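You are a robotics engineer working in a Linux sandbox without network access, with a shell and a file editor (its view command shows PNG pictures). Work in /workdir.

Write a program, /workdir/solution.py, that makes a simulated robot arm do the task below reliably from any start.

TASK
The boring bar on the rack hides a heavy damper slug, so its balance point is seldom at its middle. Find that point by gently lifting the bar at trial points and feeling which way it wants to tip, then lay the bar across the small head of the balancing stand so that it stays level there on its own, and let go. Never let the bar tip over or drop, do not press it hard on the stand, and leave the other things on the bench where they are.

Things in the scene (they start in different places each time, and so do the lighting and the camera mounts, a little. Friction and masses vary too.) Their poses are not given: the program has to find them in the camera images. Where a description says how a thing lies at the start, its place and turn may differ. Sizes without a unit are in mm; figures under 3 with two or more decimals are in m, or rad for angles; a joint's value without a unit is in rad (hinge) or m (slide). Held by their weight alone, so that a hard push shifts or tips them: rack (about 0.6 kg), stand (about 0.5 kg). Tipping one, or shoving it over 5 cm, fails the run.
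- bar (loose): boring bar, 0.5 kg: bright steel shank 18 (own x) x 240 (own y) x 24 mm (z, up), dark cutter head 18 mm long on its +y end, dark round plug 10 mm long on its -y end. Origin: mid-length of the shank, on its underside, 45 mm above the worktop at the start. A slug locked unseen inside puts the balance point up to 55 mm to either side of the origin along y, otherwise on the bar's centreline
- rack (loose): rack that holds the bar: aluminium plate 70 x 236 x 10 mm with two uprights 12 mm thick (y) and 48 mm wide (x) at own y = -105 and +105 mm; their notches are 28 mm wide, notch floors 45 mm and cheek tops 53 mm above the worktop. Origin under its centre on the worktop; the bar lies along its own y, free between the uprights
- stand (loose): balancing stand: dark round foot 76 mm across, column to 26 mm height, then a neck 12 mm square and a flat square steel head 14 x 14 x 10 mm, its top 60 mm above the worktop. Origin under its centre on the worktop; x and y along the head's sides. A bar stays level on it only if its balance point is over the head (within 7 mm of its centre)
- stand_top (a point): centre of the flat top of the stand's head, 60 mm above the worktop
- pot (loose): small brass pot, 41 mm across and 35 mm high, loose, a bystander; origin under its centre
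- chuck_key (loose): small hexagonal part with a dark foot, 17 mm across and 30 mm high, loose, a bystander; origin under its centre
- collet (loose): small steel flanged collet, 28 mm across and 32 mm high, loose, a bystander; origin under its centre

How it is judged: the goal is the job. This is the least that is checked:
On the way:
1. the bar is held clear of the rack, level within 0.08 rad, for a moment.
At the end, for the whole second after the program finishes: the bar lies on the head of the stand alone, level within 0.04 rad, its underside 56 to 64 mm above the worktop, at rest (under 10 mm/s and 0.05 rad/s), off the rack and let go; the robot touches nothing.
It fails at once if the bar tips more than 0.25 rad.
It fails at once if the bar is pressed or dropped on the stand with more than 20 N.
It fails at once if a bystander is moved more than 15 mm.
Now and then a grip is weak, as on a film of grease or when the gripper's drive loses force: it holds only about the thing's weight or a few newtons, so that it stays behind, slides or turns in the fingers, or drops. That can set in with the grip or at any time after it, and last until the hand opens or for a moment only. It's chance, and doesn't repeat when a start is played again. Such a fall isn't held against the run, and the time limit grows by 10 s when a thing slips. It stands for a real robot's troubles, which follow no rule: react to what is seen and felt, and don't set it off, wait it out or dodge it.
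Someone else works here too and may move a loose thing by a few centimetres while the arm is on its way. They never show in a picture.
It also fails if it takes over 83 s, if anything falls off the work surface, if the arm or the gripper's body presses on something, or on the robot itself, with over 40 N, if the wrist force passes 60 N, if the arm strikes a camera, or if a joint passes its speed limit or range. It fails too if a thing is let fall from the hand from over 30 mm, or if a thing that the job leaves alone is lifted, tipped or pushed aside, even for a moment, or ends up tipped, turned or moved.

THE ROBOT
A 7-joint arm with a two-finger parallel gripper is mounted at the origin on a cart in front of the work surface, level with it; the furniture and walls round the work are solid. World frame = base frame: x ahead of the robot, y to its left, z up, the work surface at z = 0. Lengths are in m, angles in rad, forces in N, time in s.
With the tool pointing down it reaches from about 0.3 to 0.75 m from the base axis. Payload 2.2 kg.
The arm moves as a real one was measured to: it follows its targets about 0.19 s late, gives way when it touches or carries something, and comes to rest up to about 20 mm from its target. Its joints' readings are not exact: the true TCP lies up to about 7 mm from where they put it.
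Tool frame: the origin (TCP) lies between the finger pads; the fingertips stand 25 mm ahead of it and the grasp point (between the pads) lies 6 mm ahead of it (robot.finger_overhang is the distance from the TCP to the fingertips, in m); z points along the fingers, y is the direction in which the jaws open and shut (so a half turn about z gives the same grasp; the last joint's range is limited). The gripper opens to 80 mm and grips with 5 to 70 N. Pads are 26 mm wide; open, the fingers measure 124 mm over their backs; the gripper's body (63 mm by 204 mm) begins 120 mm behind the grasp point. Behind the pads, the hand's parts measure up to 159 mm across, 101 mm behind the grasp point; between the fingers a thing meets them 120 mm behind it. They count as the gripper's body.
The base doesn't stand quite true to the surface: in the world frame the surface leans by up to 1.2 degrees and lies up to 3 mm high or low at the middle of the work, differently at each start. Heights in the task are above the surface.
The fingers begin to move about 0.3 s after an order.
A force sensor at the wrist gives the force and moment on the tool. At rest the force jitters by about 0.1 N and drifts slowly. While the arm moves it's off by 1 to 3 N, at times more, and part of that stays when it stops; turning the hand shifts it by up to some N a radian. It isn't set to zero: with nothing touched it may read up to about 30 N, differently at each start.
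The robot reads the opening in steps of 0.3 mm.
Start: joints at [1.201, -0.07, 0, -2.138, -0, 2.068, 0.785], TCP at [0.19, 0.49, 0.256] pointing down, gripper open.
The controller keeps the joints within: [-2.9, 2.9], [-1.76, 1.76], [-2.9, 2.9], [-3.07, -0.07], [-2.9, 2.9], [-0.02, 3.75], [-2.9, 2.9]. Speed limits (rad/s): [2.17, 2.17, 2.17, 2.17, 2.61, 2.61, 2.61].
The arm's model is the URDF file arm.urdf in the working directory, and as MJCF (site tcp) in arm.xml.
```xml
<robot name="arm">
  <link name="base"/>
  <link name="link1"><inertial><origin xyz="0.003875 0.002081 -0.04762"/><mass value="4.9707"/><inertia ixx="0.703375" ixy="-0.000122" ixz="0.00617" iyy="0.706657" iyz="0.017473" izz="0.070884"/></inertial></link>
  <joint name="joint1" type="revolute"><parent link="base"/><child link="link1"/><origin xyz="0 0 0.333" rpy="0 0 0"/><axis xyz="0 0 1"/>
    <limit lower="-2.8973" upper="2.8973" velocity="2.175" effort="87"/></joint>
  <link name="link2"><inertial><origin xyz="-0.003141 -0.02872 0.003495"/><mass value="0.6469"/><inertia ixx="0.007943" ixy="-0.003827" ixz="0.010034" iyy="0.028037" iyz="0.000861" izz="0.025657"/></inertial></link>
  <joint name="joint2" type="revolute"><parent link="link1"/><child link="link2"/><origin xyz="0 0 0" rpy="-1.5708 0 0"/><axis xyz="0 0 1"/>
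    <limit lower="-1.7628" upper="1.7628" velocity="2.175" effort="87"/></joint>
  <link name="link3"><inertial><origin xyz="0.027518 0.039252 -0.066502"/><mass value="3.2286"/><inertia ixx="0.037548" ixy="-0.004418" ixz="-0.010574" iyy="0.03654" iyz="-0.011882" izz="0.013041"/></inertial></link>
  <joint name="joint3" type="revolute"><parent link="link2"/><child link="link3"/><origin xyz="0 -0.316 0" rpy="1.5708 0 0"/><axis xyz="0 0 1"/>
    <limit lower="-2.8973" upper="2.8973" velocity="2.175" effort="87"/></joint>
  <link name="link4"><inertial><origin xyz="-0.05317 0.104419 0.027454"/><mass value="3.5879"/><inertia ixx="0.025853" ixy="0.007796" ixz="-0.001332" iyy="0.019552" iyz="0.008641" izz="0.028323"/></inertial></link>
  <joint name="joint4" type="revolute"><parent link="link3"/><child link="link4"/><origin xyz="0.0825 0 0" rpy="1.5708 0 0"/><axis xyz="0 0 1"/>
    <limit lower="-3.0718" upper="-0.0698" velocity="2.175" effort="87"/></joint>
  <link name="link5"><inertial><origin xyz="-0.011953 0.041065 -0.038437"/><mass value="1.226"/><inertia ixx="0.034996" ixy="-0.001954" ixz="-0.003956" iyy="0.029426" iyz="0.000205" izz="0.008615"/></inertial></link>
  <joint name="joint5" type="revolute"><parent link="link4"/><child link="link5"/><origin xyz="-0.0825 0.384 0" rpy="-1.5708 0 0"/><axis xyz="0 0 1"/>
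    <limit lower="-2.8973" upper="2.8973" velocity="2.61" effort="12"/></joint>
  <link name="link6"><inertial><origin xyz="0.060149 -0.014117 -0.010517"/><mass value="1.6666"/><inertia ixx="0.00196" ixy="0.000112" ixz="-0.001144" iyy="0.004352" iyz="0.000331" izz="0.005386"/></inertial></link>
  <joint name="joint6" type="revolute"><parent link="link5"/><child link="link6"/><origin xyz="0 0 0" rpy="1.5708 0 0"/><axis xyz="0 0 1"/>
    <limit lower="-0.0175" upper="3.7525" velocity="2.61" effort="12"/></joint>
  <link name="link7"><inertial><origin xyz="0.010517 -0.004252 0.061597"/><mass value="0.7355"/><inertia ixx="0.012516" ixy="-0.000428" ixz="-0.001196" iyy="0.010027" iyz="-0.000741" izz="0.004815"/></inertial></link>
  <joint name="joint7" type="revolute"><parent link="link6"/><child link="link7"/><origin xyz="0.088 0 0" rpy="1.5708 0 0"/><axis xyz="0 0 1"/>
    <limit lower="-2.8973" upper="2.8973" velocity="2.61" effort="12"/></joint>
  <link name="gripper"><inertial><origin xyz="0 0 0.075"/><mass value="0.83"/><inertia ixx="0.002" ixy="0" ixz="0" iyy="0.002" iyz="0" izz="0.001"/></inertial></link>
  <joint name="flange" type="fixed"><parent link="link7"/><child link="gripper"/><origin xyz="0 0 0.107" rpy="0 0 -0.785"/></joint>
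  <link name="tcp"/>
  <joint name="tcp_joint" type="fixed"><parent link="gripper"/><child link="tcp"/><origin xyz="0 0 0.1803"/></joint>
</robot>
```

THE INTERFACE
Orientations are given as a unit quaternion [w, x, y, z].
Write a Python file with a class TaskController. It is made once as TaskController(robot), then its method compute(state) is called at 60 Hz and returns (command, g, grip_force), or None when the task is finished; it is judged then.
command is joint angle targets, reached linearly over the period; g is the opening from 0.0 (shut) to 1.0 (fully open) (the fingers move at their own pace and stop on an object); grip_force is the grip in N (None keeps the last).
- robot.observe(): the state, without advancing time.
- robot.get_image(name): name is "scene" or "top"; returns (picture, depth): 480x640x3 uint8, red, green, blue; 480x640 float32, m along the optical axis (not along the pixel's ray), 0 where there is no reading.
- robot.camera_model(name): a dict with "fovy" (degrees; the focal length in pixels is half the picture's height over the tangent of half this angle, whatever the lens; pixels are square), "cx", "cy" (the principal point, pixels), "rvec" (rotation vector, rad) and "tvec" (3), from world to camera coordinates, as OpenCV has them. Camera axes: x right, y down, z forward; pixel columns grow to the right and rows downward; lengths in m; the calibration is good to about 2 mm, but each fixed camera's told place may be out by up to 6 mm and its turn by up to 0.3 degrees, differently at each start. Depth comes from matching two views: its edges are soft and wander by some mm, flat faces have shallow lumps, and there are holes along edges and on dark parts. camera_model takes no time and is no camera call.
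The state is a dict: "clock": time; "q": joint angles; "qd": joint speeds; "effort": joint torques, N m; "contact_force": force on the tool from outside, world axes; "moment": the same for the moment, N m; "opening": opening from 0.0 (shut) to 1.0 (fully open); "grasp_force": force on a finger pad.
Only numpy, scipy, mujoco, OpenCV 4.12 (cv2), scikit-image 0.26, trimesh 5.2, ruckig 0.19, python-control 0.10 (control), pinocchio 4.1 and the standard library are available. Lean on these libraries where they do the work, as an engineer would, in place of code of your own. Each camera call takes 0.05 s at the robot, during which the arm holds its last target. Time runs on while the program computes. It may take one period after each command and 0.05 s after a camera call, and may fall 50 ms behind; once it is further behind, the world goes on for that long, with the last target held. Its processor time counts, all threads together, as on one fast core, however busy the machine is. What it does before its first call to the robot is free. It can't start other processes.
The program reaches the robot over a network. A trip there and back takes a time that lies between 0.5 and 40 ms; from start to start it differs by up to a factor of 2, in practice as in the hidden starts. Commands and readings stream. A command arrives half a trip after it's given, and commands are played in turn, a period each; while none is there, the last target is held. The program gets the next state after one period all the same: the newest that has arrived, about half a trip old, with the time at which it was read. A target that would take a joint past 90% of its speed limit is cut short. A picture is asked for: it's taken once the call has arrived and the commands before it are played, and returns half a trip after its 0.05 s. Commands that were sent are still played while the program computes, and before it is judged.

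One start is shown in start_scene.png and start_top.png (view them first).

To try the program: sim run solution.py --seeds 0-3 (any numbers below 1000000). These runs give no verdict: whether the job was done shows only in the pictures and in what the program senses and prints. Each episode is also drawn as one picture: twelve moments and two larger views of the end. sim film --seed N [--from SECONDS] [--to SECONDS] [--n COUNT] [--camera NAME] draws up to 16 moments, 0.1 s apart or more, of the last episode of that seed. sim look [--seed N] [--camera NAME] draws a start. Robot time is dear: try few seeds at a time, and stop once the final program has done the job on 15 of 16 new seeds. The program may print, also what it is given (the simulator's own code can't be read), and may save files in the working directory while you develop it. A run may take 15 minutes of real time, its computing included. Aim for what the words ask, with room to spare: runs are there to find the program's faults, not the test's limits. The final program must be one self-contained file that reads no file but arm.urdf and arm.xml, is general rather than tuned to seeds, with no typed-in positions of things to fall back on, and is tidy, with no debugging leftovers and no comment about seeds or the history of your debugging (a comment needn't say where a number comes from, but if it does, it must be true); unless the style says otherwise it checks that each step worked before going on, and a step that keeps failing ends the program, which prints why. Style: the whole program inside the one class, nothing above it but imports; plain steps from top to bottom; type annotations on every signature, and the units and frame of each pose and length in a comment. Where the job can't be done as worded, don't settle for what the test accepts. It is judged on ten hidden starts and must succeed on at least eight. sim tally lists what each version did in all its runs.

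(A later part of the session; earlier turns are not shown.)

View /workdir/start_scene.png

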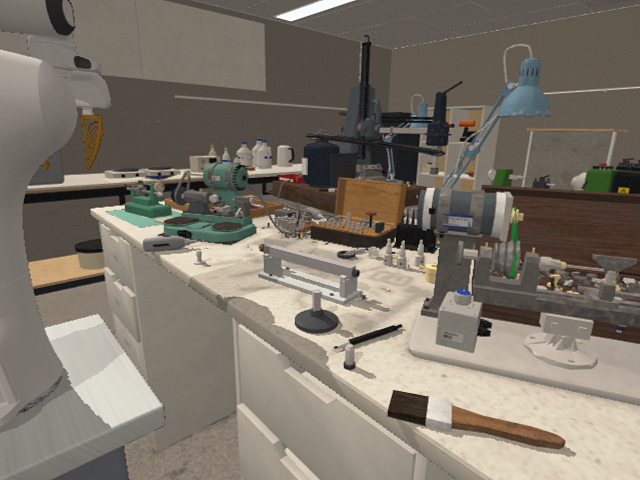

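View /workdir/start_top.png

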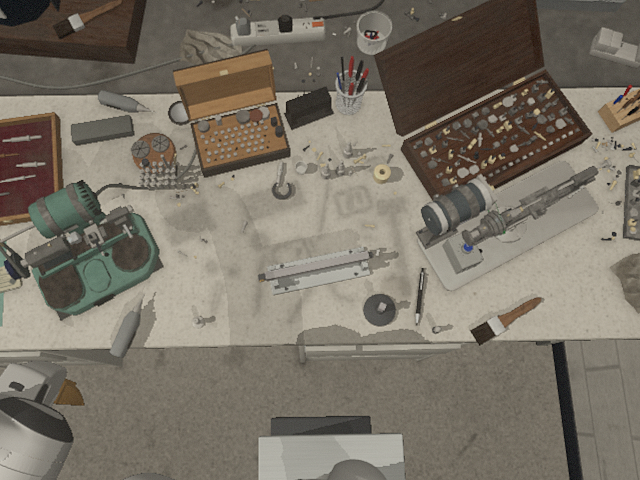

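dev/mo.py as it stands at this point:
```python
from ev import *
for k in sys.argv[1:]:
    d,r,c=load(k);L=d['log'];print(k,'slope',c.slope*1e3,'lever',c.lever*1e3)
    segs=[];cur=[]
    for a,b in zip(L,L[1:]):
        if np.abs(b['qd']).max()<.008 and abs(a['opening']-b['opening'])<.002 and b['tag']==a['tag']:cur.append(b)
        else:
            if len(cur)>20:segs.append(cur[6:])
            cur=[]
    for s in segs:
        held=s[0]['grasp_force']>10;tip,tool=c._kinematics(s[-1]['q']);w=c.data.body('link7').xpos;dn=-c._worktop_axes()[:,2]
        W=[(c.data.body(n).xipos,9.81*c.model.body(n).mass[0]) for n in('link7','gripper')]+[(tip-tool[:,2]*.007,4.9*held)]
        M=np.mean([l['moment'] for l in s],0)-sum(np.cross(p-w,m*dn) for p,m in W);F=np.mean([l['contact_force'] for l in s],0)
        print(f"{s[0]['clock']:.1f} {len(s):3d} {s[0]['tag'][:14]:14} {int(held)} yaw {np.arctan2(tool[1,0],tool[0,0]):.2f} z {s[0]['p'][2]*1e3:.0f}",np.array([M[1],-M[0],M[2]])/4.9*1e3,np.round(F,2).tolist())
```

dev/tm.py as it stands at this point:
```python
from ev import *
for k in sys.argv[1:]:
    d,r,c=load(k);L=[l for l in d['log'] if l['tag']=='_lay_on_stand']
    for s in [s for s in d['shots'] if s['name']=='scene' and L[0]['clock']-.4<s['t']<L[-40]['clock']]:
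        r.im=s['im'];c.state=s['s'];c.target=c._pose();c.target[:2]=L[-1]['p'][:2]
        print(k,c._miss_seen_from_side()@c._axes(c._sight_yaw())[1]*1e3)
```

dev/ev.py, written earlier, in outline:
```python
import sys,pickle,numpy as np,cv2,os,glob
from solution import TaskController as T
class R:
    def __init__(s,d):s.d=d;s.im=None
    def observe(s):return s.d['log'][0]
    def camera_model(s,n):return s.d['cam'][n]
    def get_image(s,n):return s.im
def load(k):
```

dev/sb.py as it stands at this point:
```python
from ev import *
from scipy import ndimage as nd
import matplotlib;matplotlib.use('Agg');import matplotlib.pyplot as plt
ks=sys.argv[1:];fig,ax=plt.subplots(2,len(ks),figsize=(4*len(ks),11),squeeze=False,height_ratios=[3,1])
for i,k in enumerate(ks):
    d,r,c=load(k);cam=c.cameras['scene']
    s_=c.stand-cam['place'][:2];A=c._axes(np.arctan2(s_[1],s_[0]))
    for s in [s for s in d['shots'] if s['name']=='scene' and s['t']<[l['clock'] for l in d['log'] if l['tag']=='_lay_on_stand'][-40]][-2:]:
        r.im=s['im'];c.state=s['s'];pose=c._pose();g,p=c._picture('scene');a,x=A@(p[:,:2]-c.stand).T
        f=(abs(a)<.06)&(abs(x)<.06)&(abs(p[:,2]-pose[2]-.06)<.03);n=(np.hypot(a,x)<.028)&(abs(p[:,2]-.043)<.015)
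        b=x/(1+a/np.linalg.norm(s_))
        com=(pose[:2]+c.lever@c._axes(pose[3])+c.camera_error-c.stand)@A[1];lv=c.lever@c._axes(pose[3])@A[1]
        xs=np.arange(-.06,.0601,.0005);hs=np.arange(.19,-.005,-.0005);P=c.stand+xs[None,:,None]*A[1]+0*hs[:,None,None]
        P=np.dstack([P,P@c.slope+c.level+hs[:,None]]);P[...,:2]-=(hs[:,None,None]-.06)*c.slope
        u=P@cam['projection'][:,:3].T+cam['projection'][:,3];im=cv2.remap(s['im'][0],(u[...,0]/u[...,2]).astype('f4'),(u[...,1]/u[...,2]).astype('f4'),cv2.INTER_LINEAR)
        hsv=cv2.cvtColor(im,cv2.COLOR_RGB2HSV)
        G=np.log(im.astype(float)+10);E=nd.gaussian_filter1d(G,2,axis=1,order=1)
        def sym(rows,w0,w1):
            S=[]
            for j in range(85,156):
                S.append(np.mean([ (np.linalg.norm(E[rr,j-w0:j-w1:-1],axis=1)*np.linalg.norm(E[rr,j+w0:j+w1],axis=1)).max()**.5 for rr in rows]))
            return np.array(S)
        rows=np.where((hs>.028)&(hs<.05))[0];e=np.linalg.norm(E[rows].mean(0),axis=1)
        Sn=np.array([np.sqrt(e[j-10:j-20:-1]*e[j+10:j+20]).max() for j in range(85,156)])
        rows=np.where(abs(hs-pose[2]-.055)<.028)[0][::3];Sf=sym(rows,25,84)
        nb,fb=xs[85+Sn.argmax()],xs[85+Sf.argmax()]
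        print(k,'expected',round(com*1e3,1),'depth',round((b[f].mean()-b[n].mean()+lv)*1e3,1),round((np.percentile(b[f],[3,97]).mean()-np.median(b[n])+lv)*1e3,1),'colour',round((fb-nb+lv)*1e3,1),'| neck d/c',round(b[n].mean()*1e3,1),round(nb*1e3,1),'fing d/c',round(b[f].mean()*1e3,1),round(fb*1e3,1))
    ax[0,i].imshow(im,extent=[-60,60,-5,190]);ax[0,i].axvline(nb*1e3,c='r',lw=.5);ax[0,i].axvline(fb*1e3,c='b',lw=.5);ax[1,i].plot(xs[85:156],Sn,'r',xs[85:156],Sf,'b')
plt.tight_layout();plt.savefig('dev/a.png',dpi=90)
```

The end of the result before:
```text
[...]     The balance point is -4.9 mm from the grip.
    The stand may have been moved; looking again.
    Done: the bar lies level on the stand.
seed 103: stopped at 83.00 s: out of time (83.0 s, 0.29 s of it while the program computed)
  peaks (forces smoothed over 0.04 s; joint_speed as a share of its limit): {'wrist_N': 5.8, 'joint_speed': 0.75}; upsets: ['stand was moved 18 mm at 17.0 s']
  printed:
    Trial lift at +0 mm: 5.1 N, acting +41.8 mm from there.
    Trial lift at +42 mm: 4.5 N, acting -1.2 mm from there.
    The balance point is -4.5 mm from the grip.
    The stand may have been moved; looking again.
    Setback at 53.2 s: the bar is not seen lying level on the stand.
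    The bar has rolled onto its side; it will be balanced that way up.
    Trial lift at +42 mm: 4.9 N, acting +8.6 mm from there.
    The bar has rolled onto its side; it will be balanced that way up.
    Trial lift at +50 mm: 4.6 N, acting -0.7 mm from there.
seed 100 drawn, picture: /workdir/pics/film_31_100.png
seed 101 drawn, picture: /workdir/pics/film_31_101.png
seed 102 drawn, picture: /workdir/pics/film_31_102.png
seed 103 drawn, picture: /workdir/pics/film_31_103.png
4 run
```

```bash
cd /workdir; sim film --seed 103 --from 45 --to 54 --n 16 --camera scene; sim tally
```

View /workdir/pics/film_31_103.png

```text
picture: /workdir/pics/part_0_103.png
versions 1-1: 8 runs
version 2, dev/exp.py: 1 runs, on seeds 3; peak wrist force 5 N, highest fall 0 mm, largest shift of a thing to be left alone 0 mm
version 3, dev/run.py: 1 runs, on seeds 0; peak wrist force 13 N, highest fall 0 mm, largest shift of a thing to be left alone 0 mm
version 4, dev/run.py: 1 runs, on seeds 0; peak wrist force 6 N, highest fall 0 mm, largest shift of a thing to be left alone 0 mm
version 5, dev/run.py: 1 runs, on seeds 0; peak wrist force 6 N, highest fall 0 mm, largest shift of a thing to be left alone 0 mm
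version 6, dev/run.py: 3 runs, on seeds 1-3; peak wrist force 1 N, highest fall 0 mm, largest shift of a thing to be left alone 0 mm
version 7, dev/run.py: 4 runs, on seeds 1-4; peak wrist force 6 N, highest fall 0 mm, largest shift of a thing to be left alone 0 mm
version 8, dev/run.py: 4 runs, on seeds 5-8; peak wrist force 6 N, highest fall 0 mm, largest shift of a thing to be left alone 0 mm
version 9, dev/run.py: 1 runs, on seeds 4; peak wrist force 6 N, highest fall 0 mm, largest shift of a thing to be left alone 0 mm
version 10, dev/run.py: 1 runs, on seeds 3; peak wrist force 6 N, highest fall 0 mm, largest shift of a thing to be left alone 0 mm
version 11, dev/run.py: 1 runs, on seeds 2; peak wrist force 6 N, highest fall 0 mm, largest shift of a thing to be left alone 0 mm
version 12, dev/run.py: 1 runs, on seeds 2; peak wrist force 6 N, highest fall 0 mm, largest shift of a thing to be left alone 0 mm
version 13, solution.py as it stands: 4 runs, on seeds 100-103; peak wrist force 6 N, highest fall 26 mm, largest shift of a thing to be left alone 0 mm
```

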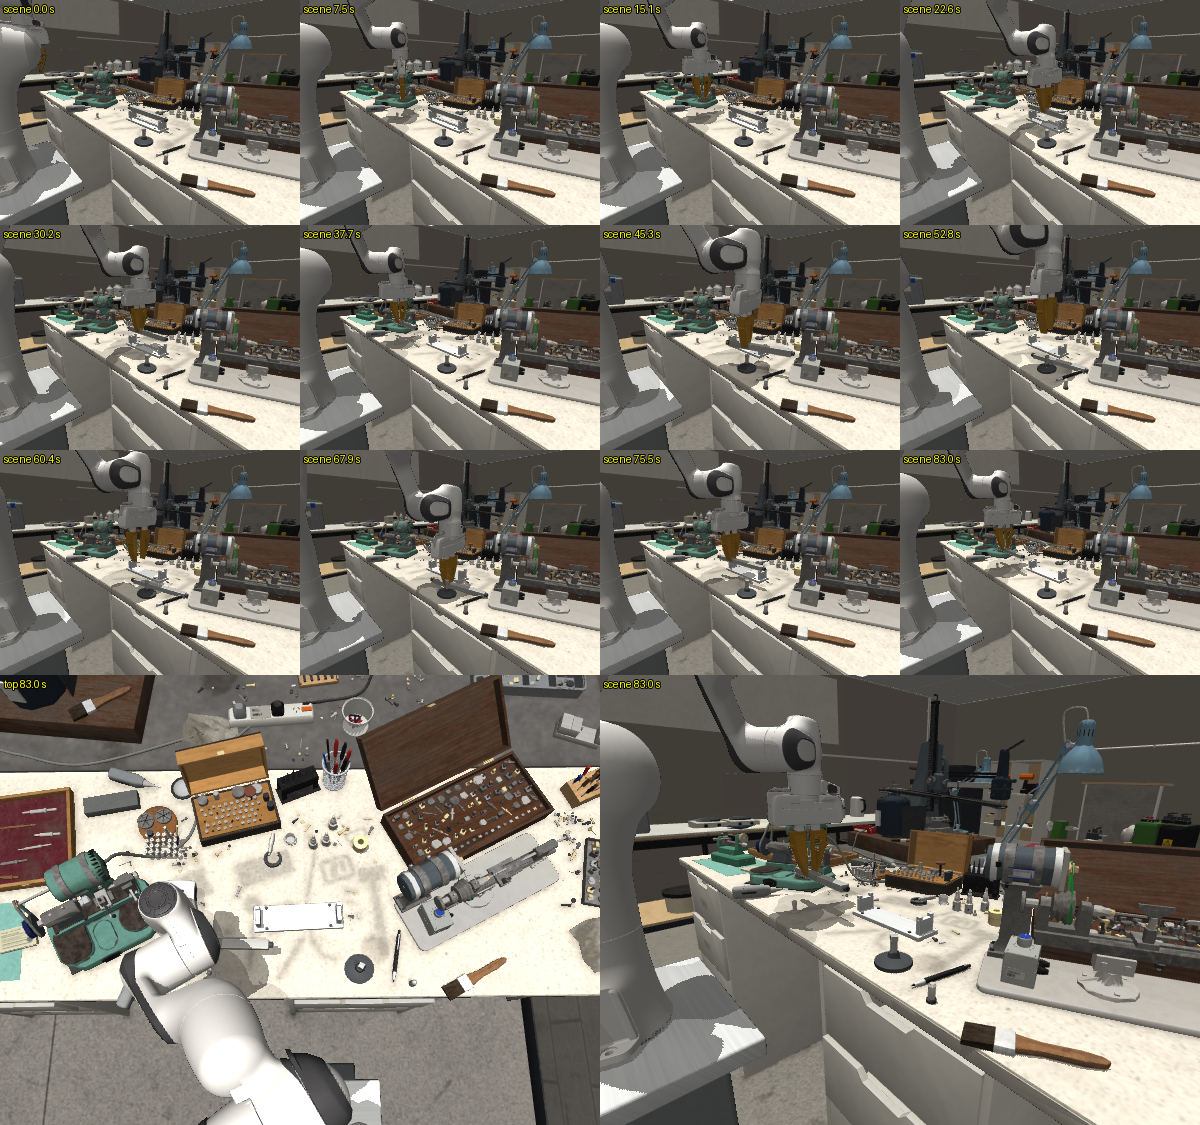

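View /workdir/pics/part_0_103.png

```bash
cd /workdir; cat > dev/x6.py <<'E'

_B2=TaskController
class TaskController(_B2):
    def _let_go(self):
        self._picture('top');self._picture('scene');yield
E
(cat solution.py; echo "EVAL=0"; cat dev/wrap.py dev/x6.py) > dev/run.py; sim run dev/run.py --seeds 103
```

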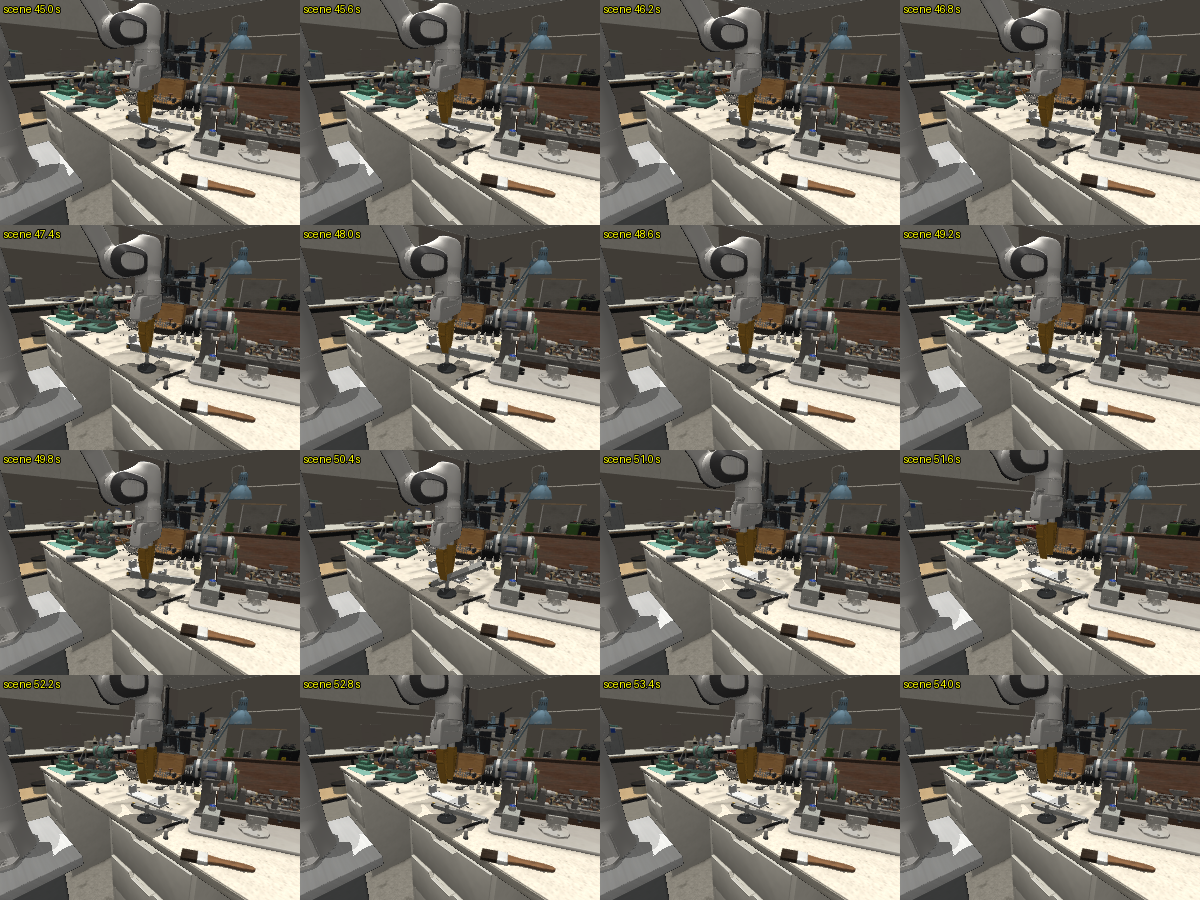

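```text
seed 103: ran (50.63 s, 0.26 s of it while the program computed)
  peaks (forces smoothed over 0.04 s; joint_speed as a share of its limit): {'wrist_N': 5.39, 'joint_speed': 0.75}; upsets: ['stand was moved 18 mm at 17.0 s']
  printed:
      bar [0.562 0.045 0.045 1.626 0.   ]
    Trial lift at +0 mm: 5.1 N, acting +41.8 mm from there.
    Trial lift at +42 mm: 4.5 N, acting -1.2 mm from there.
      in fingers [0.005 0.021]
    The balance point is -4.5 mm from the grip.
    The stand may have been moved; looking again.
      in fingers [ 0.001 -0.005]
      miss 1.9 lever -4.5 cam [-5.2  9.8] turns 2 yaw off -0.4
    finished at 49.2083
    Done: the bar lies level on the stand.
    log 483242
seed 103 drawn, picture: /workdir/pics/film_32_103.png
1 run
```

```bash
cd /workdir/dev; python mo.py 483242; python k2.py 483242; python tm.py 483242; python ev.py 483242; sed -i 's/c.lever@c._axes(pose\[3\])/(c.lever*c._heading(pose[3]))/g' sb.py; python sb.py 483242; python - <<'E'
import cv2,numpy as np
a=cv2.imread('a.png');b=cv2.imread('b.png');a=cv2.copyMakeBorder(a,0,0,0,b.shape[1]-a.shape[1],0);cv2.imwrite('c.png',np.vstack([b,a]))
E
```

View /workdir/dev/c.png

```text
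483242 slope [12.8  1.4] lever -4.480724866297115
5.3  18 _touch_worktop 0 yaw 2.70 z 8 [ 54.2 -25.3  -8.9] [0.29, -0.15, 12.4]
7.0  59 _weigh_empty_h 0 yaw 2.70 z 88 [-17.6 -72.7  -9. ] [1.41, 0.71, 9.08]
9.9  39 _weigh_empty_h 0 yaw 1.55 z 88 [-72.  -32.1  -2.7] [1.63, 0.25, 8.99]
12.6  39 _weigh_empty_h 0 yaw 2.70 z 88 [-16.1 -71.4  -7.7] [1.22, 0.61, 9.03]
15.2  27 _weigh_empty_h 0 yaw 1.55 z 88 [-73.3 -29.9  -4.5] [1.77, -0.04, 9.01]
19.3  48 _grip_at_balan 0 yaw 1.63 z 50 [-72.2 -37.2  -2.8] [1.82, 0.43, 9.35]
21.0  19 _grip_at_balan 1 yaw 1.63 z 50 [-75.8 -26.2  -9.5] [1.84, 0.13, 8.71]
22.0  49 _grip_at_balan 1 yaw 1.63 z 62 [-70.2   6.6  -3.6] [1.43, 0.19, 4.24]
24.1  32 _grip_at_balan 1 yaw 1.63 z 50 [-47.6 -38.6  -0.9] [1.21, 0.38, 8.77]
26.4  48 _grip_at_balan 0 yaw 1.63 z 50 [-70.1 -35.5  -3.4] [1.81, 0.39, 9.03]
28.0  17 _grip_at_balan 1 yaw 1.63 z 50 [-78.  -43.2  -2. ] [1.85, 0.56, 8.08]
29.3  25 _grip_at_balan 1 yaw 1.63 z 61 [-73.5 -36.8  -3. ] [1.81, 0.34, 4.56]
32.7  39 _locate_balanc 1 yaw 1.55 z 88 [-74.4 -32.6  -3.4] [1.84, 0.12, 3.97]
35.5  40 _locate_balanc 1 yaw 2.70 z 88 [-17.7 -70.8  -8.5] [1.39, 0.69, 4.06]
38.3  36 _locate_balanc 1 yaw 1.55 z 88 [-77.7 -35.4  -2. ] [1.9, 0.43, 4.34]
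40.9  27 _locate_balanc 1 yaw 2.70 z 88 [-17.2 -72.4  -8.1] [1.33, 0.87, 4.03]
41.8  22 _bring_over_st 1 yaw 2.70 z 88 [-15.9 -72.6  -8.1] [1.28, 0.88, 3.96]
46.5  16 _lay_on_stand  1 yaw 2.01 z 74 [-53.8 -54.7  -5.5] [1.88, 0.82, 4.09]
48.6  28 _lay_on_stand  1 yaw 2.01 z 65 [-15.7 -61.1  -6.8] [1.22, 0.73, 7.49]
483242 8 lever 0.035 [(1.65, '(-4-1.3j)'), (1.04, '(-2.9-1.6j)')]
483242 0.04676376568225719
483242 0.04676376568225719
483242 0.04676376568225719
483242 0.1796670264496234
483242 across at head 11.768009937034114 along err 1.9297233123127195 len 259.0 ends [-166.3   -3. ] [92.7 20. ]
Traceback (most recent call last):
  File "/workdir/dev/sb.py", line 7, in <module>
    s_=c.stand-cam['place'][:2];A=c._axes(np.arctan2(s_[1],s_[0]))
               ~~~^^^^^^^^^
KeyError: 'place'
```

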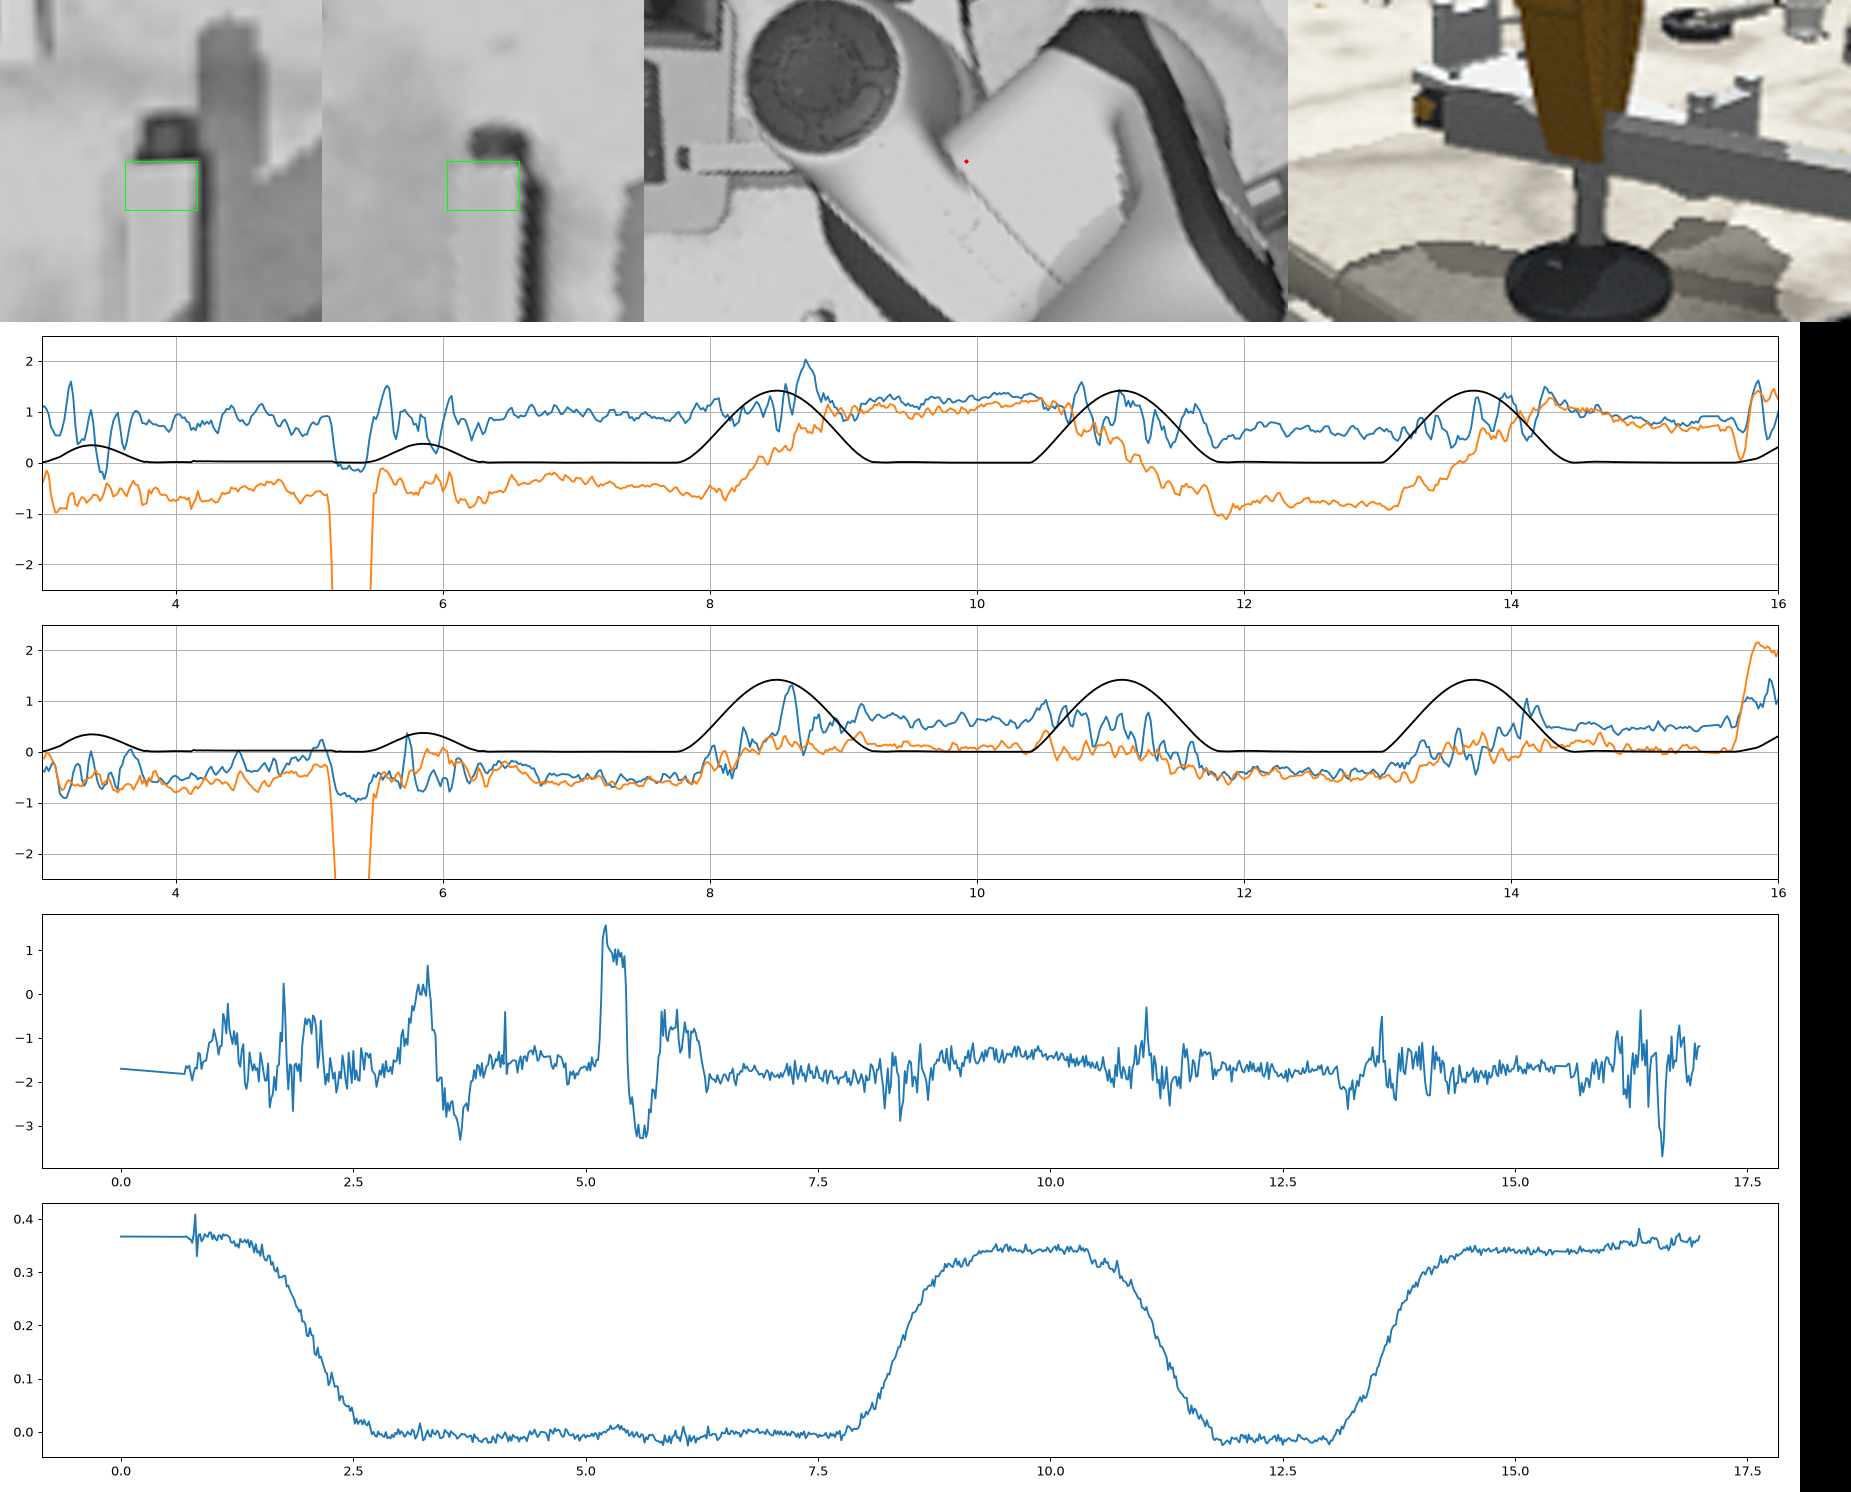

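```bash
cd /workdir; cp dev/r_483242.pkl dev/r_103a.pkl; cat > dev/x2.py <<'E'

_B2=TaskController
class TaskController(_B2):
    def seq(self):
        for yaw in [2.7,-.44,2.7,-.44,2.7]:
            yield from self._move([.48,.12,.11,yaw,0],speed=.2);yield from self._settle();yield from self._feel();yield from self._wait(.5);self.frozen=False
    def _job(self):
        self._find_worktop();self.target=self.aside=self._pose();self._survey()
        yield from self._touch_worktop();yield from self._rise(.12)
        yield from self.seq()
        yield from self._reach_bar();self.balance=.0418;yield from self._grip_at_balance_point();yield from self._rise(.11)
        yield from self.seq();self.empty_moments=np.array([[31,-72.6],[72,-16.9]])*4.9e-3
        yield from self._locate_balance_point()
        for e in self.ends:print(e['pose'],e['r'],(e['r']-e['pose'][:2]-self.camera_error)@self._axes(e['pose'][3]).T)
E
(cat solution.py; echo EVAL=0; cat dev/wrap.py dev/x2.py) > dev/run.py; sim run dev/run.py --seeds 103; cd dev; python mo.py 483242; cat > st.py <<'E'
from ev import *
ims=[]
for k in sys.argv[1:]:
    d,r,c=load(k);S=[s for s in d['shots'] if s['name']=='top' and s['t']<[l['clock'] for l in d['log'] if l['tag']=='_lay_on_stand'][0]][-1]
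    L=[l for l in d['log'] if l['tag']=='_lay_on_stand'];Rm=L[-1]['R'];ax=c._axes(np.arctan2(Rm[1,0],Rm[0,0]));g=S['im'][0].mean(2)
    for e in d['ends'][-2:]:print((e['r']-e['pose'][:2]-c.camera_error)@c._axes(e['pose'][3]).T*1e3)
    for h in(.003,.06):
        grid=(np.dstack(np.indices((500,500)))-250)*.0002;v=cv2.cvtColor(c._sample('top',g,c.stand-(.06-h)*c._worktop_axes()[:2,2]+grid@ax,h).astype(np.uint8),8);cv2.circle(v,(250,250),190 if h<.01 else 35,(0,0,255));ims.append(v)
cv2.imwrite('dev/b.png',np.hstack(ims))
E
python st.py 103a
```

View /workdir/dev/b.png

```text
seed 103: ran (66.2 s, 0.27 s of it while the program computed)
  peaks (forces smoothed over 0.04 s; joint_speed as a share of its limit): {'wrist_N': 5.82, 'joint_speed': 0.75}; upsets: ['stand was moved 18 mm at 8.5 s']
  printed:
      bar [0.562 0.045 0.045 1.626 0.   ]
    Trial lift at +42 mm: 5.0 N, acting +1.2 mm from there.
      in fingers [0.006 0.024]
    The balance point is -4.3 mm from the grip.
    [4.77980346e-01 3.41923345e-01 8.81259909e-02 1.55032791e+00
     1.40568614e-03] [0.46814968 0.17929048] [-0.17219808  0.00152375]
    [4.77642722e-01 3.41489062e-01 8.80258997e-02 2.69773635e+00
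     9.04470635e-04] [0.62771802 0.27566471] [-0.17219808  0.00152375]
    Done: the bar lies level on the stand.
    log 483242
seed 103 drawn, picture: /workdir/pics/film_33_103.png
1 run
483242 slope [12.8  1.4] lever -4.2558656276307
5.3  18 _touch_worktop 0 yaw 2.70 z 8 [ 54.2 -25.3  -8.9] [0.29, -0.15, 12.4]
9.1  71 seq            0 yaw 2.70 z 110 [-15.8 -72.5  -8.4] [1.31, 0.75, 9.22]
13.8  71 seq            0 yaw -0.44 z 110 [-9.  57.9  5.8] [0.88, -0.57, 9.15]
18.5  73 seq            0 yaw 2.70 z 110 [-17.6 -73.   -9.7] [1.51, 0.83, 9.18]
23.2  73 seq            0 yaw -0.44 z 110 [-9.8 55.   6.4] [0.93, -0.38, 8.89]
27.9  57 seq            0 yaw 2.70 z 110 [-16.4 -70.   -8.9] [1.36, 0.81, 8.76]
32.3  48 _grip_at_balan 0 yaw 1.63 z 50 [-71.3 -35.1  -4.1] [1.93, 0.25, 9.03]
34.0  22 _grip_at_balan 1 yaw 1.63 z 50 [-83.9 -29.2  -9.5] [2.14, 0.24, 7.54]
35.1  39 _grip_at_balan 1 yaw 1.63 z 62 [-71.4 -34.5  -4. ] [1.91, 0.25, 4.05]
38.6  73 seq            1 yaw 2.70 z 110 [-15.6 -72.7  -8.6] [1.38, 1.0, 4.38]
43.3  73 seq            1 yaw -0.44 z 110 [-16.8  59.2   8.2] [1.31, -0.43, 4.2]
48.0  69 seq            1 yaw 2.70 z 110 [-16.9 -70.5  -9.9] [1.59, 0.86, 4.16]
52.7  70 seq            1 yaw -0.44 z 110 [-16.6  58.8   8.2] [1.29, -0.53, 4.02]
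57.4  57 seq            1 yaw 2.70 z 110 [-17.2 -69.9  -9.6] [1.56, 1.02, 3.9]
61.5  34 _locate_balanc 1 yaw 1.55 z 88 [-77.3 -35.5  -2.3] [2.13, 0.49, 4.03]
64.2  27 _locate_balanc 1 yaw 2.70 z 88 [-19.8 -69.9 -10.2] [1.66, 0.8, 3.76]
[-172.5    1.1]
[-172.7    1.1]
```

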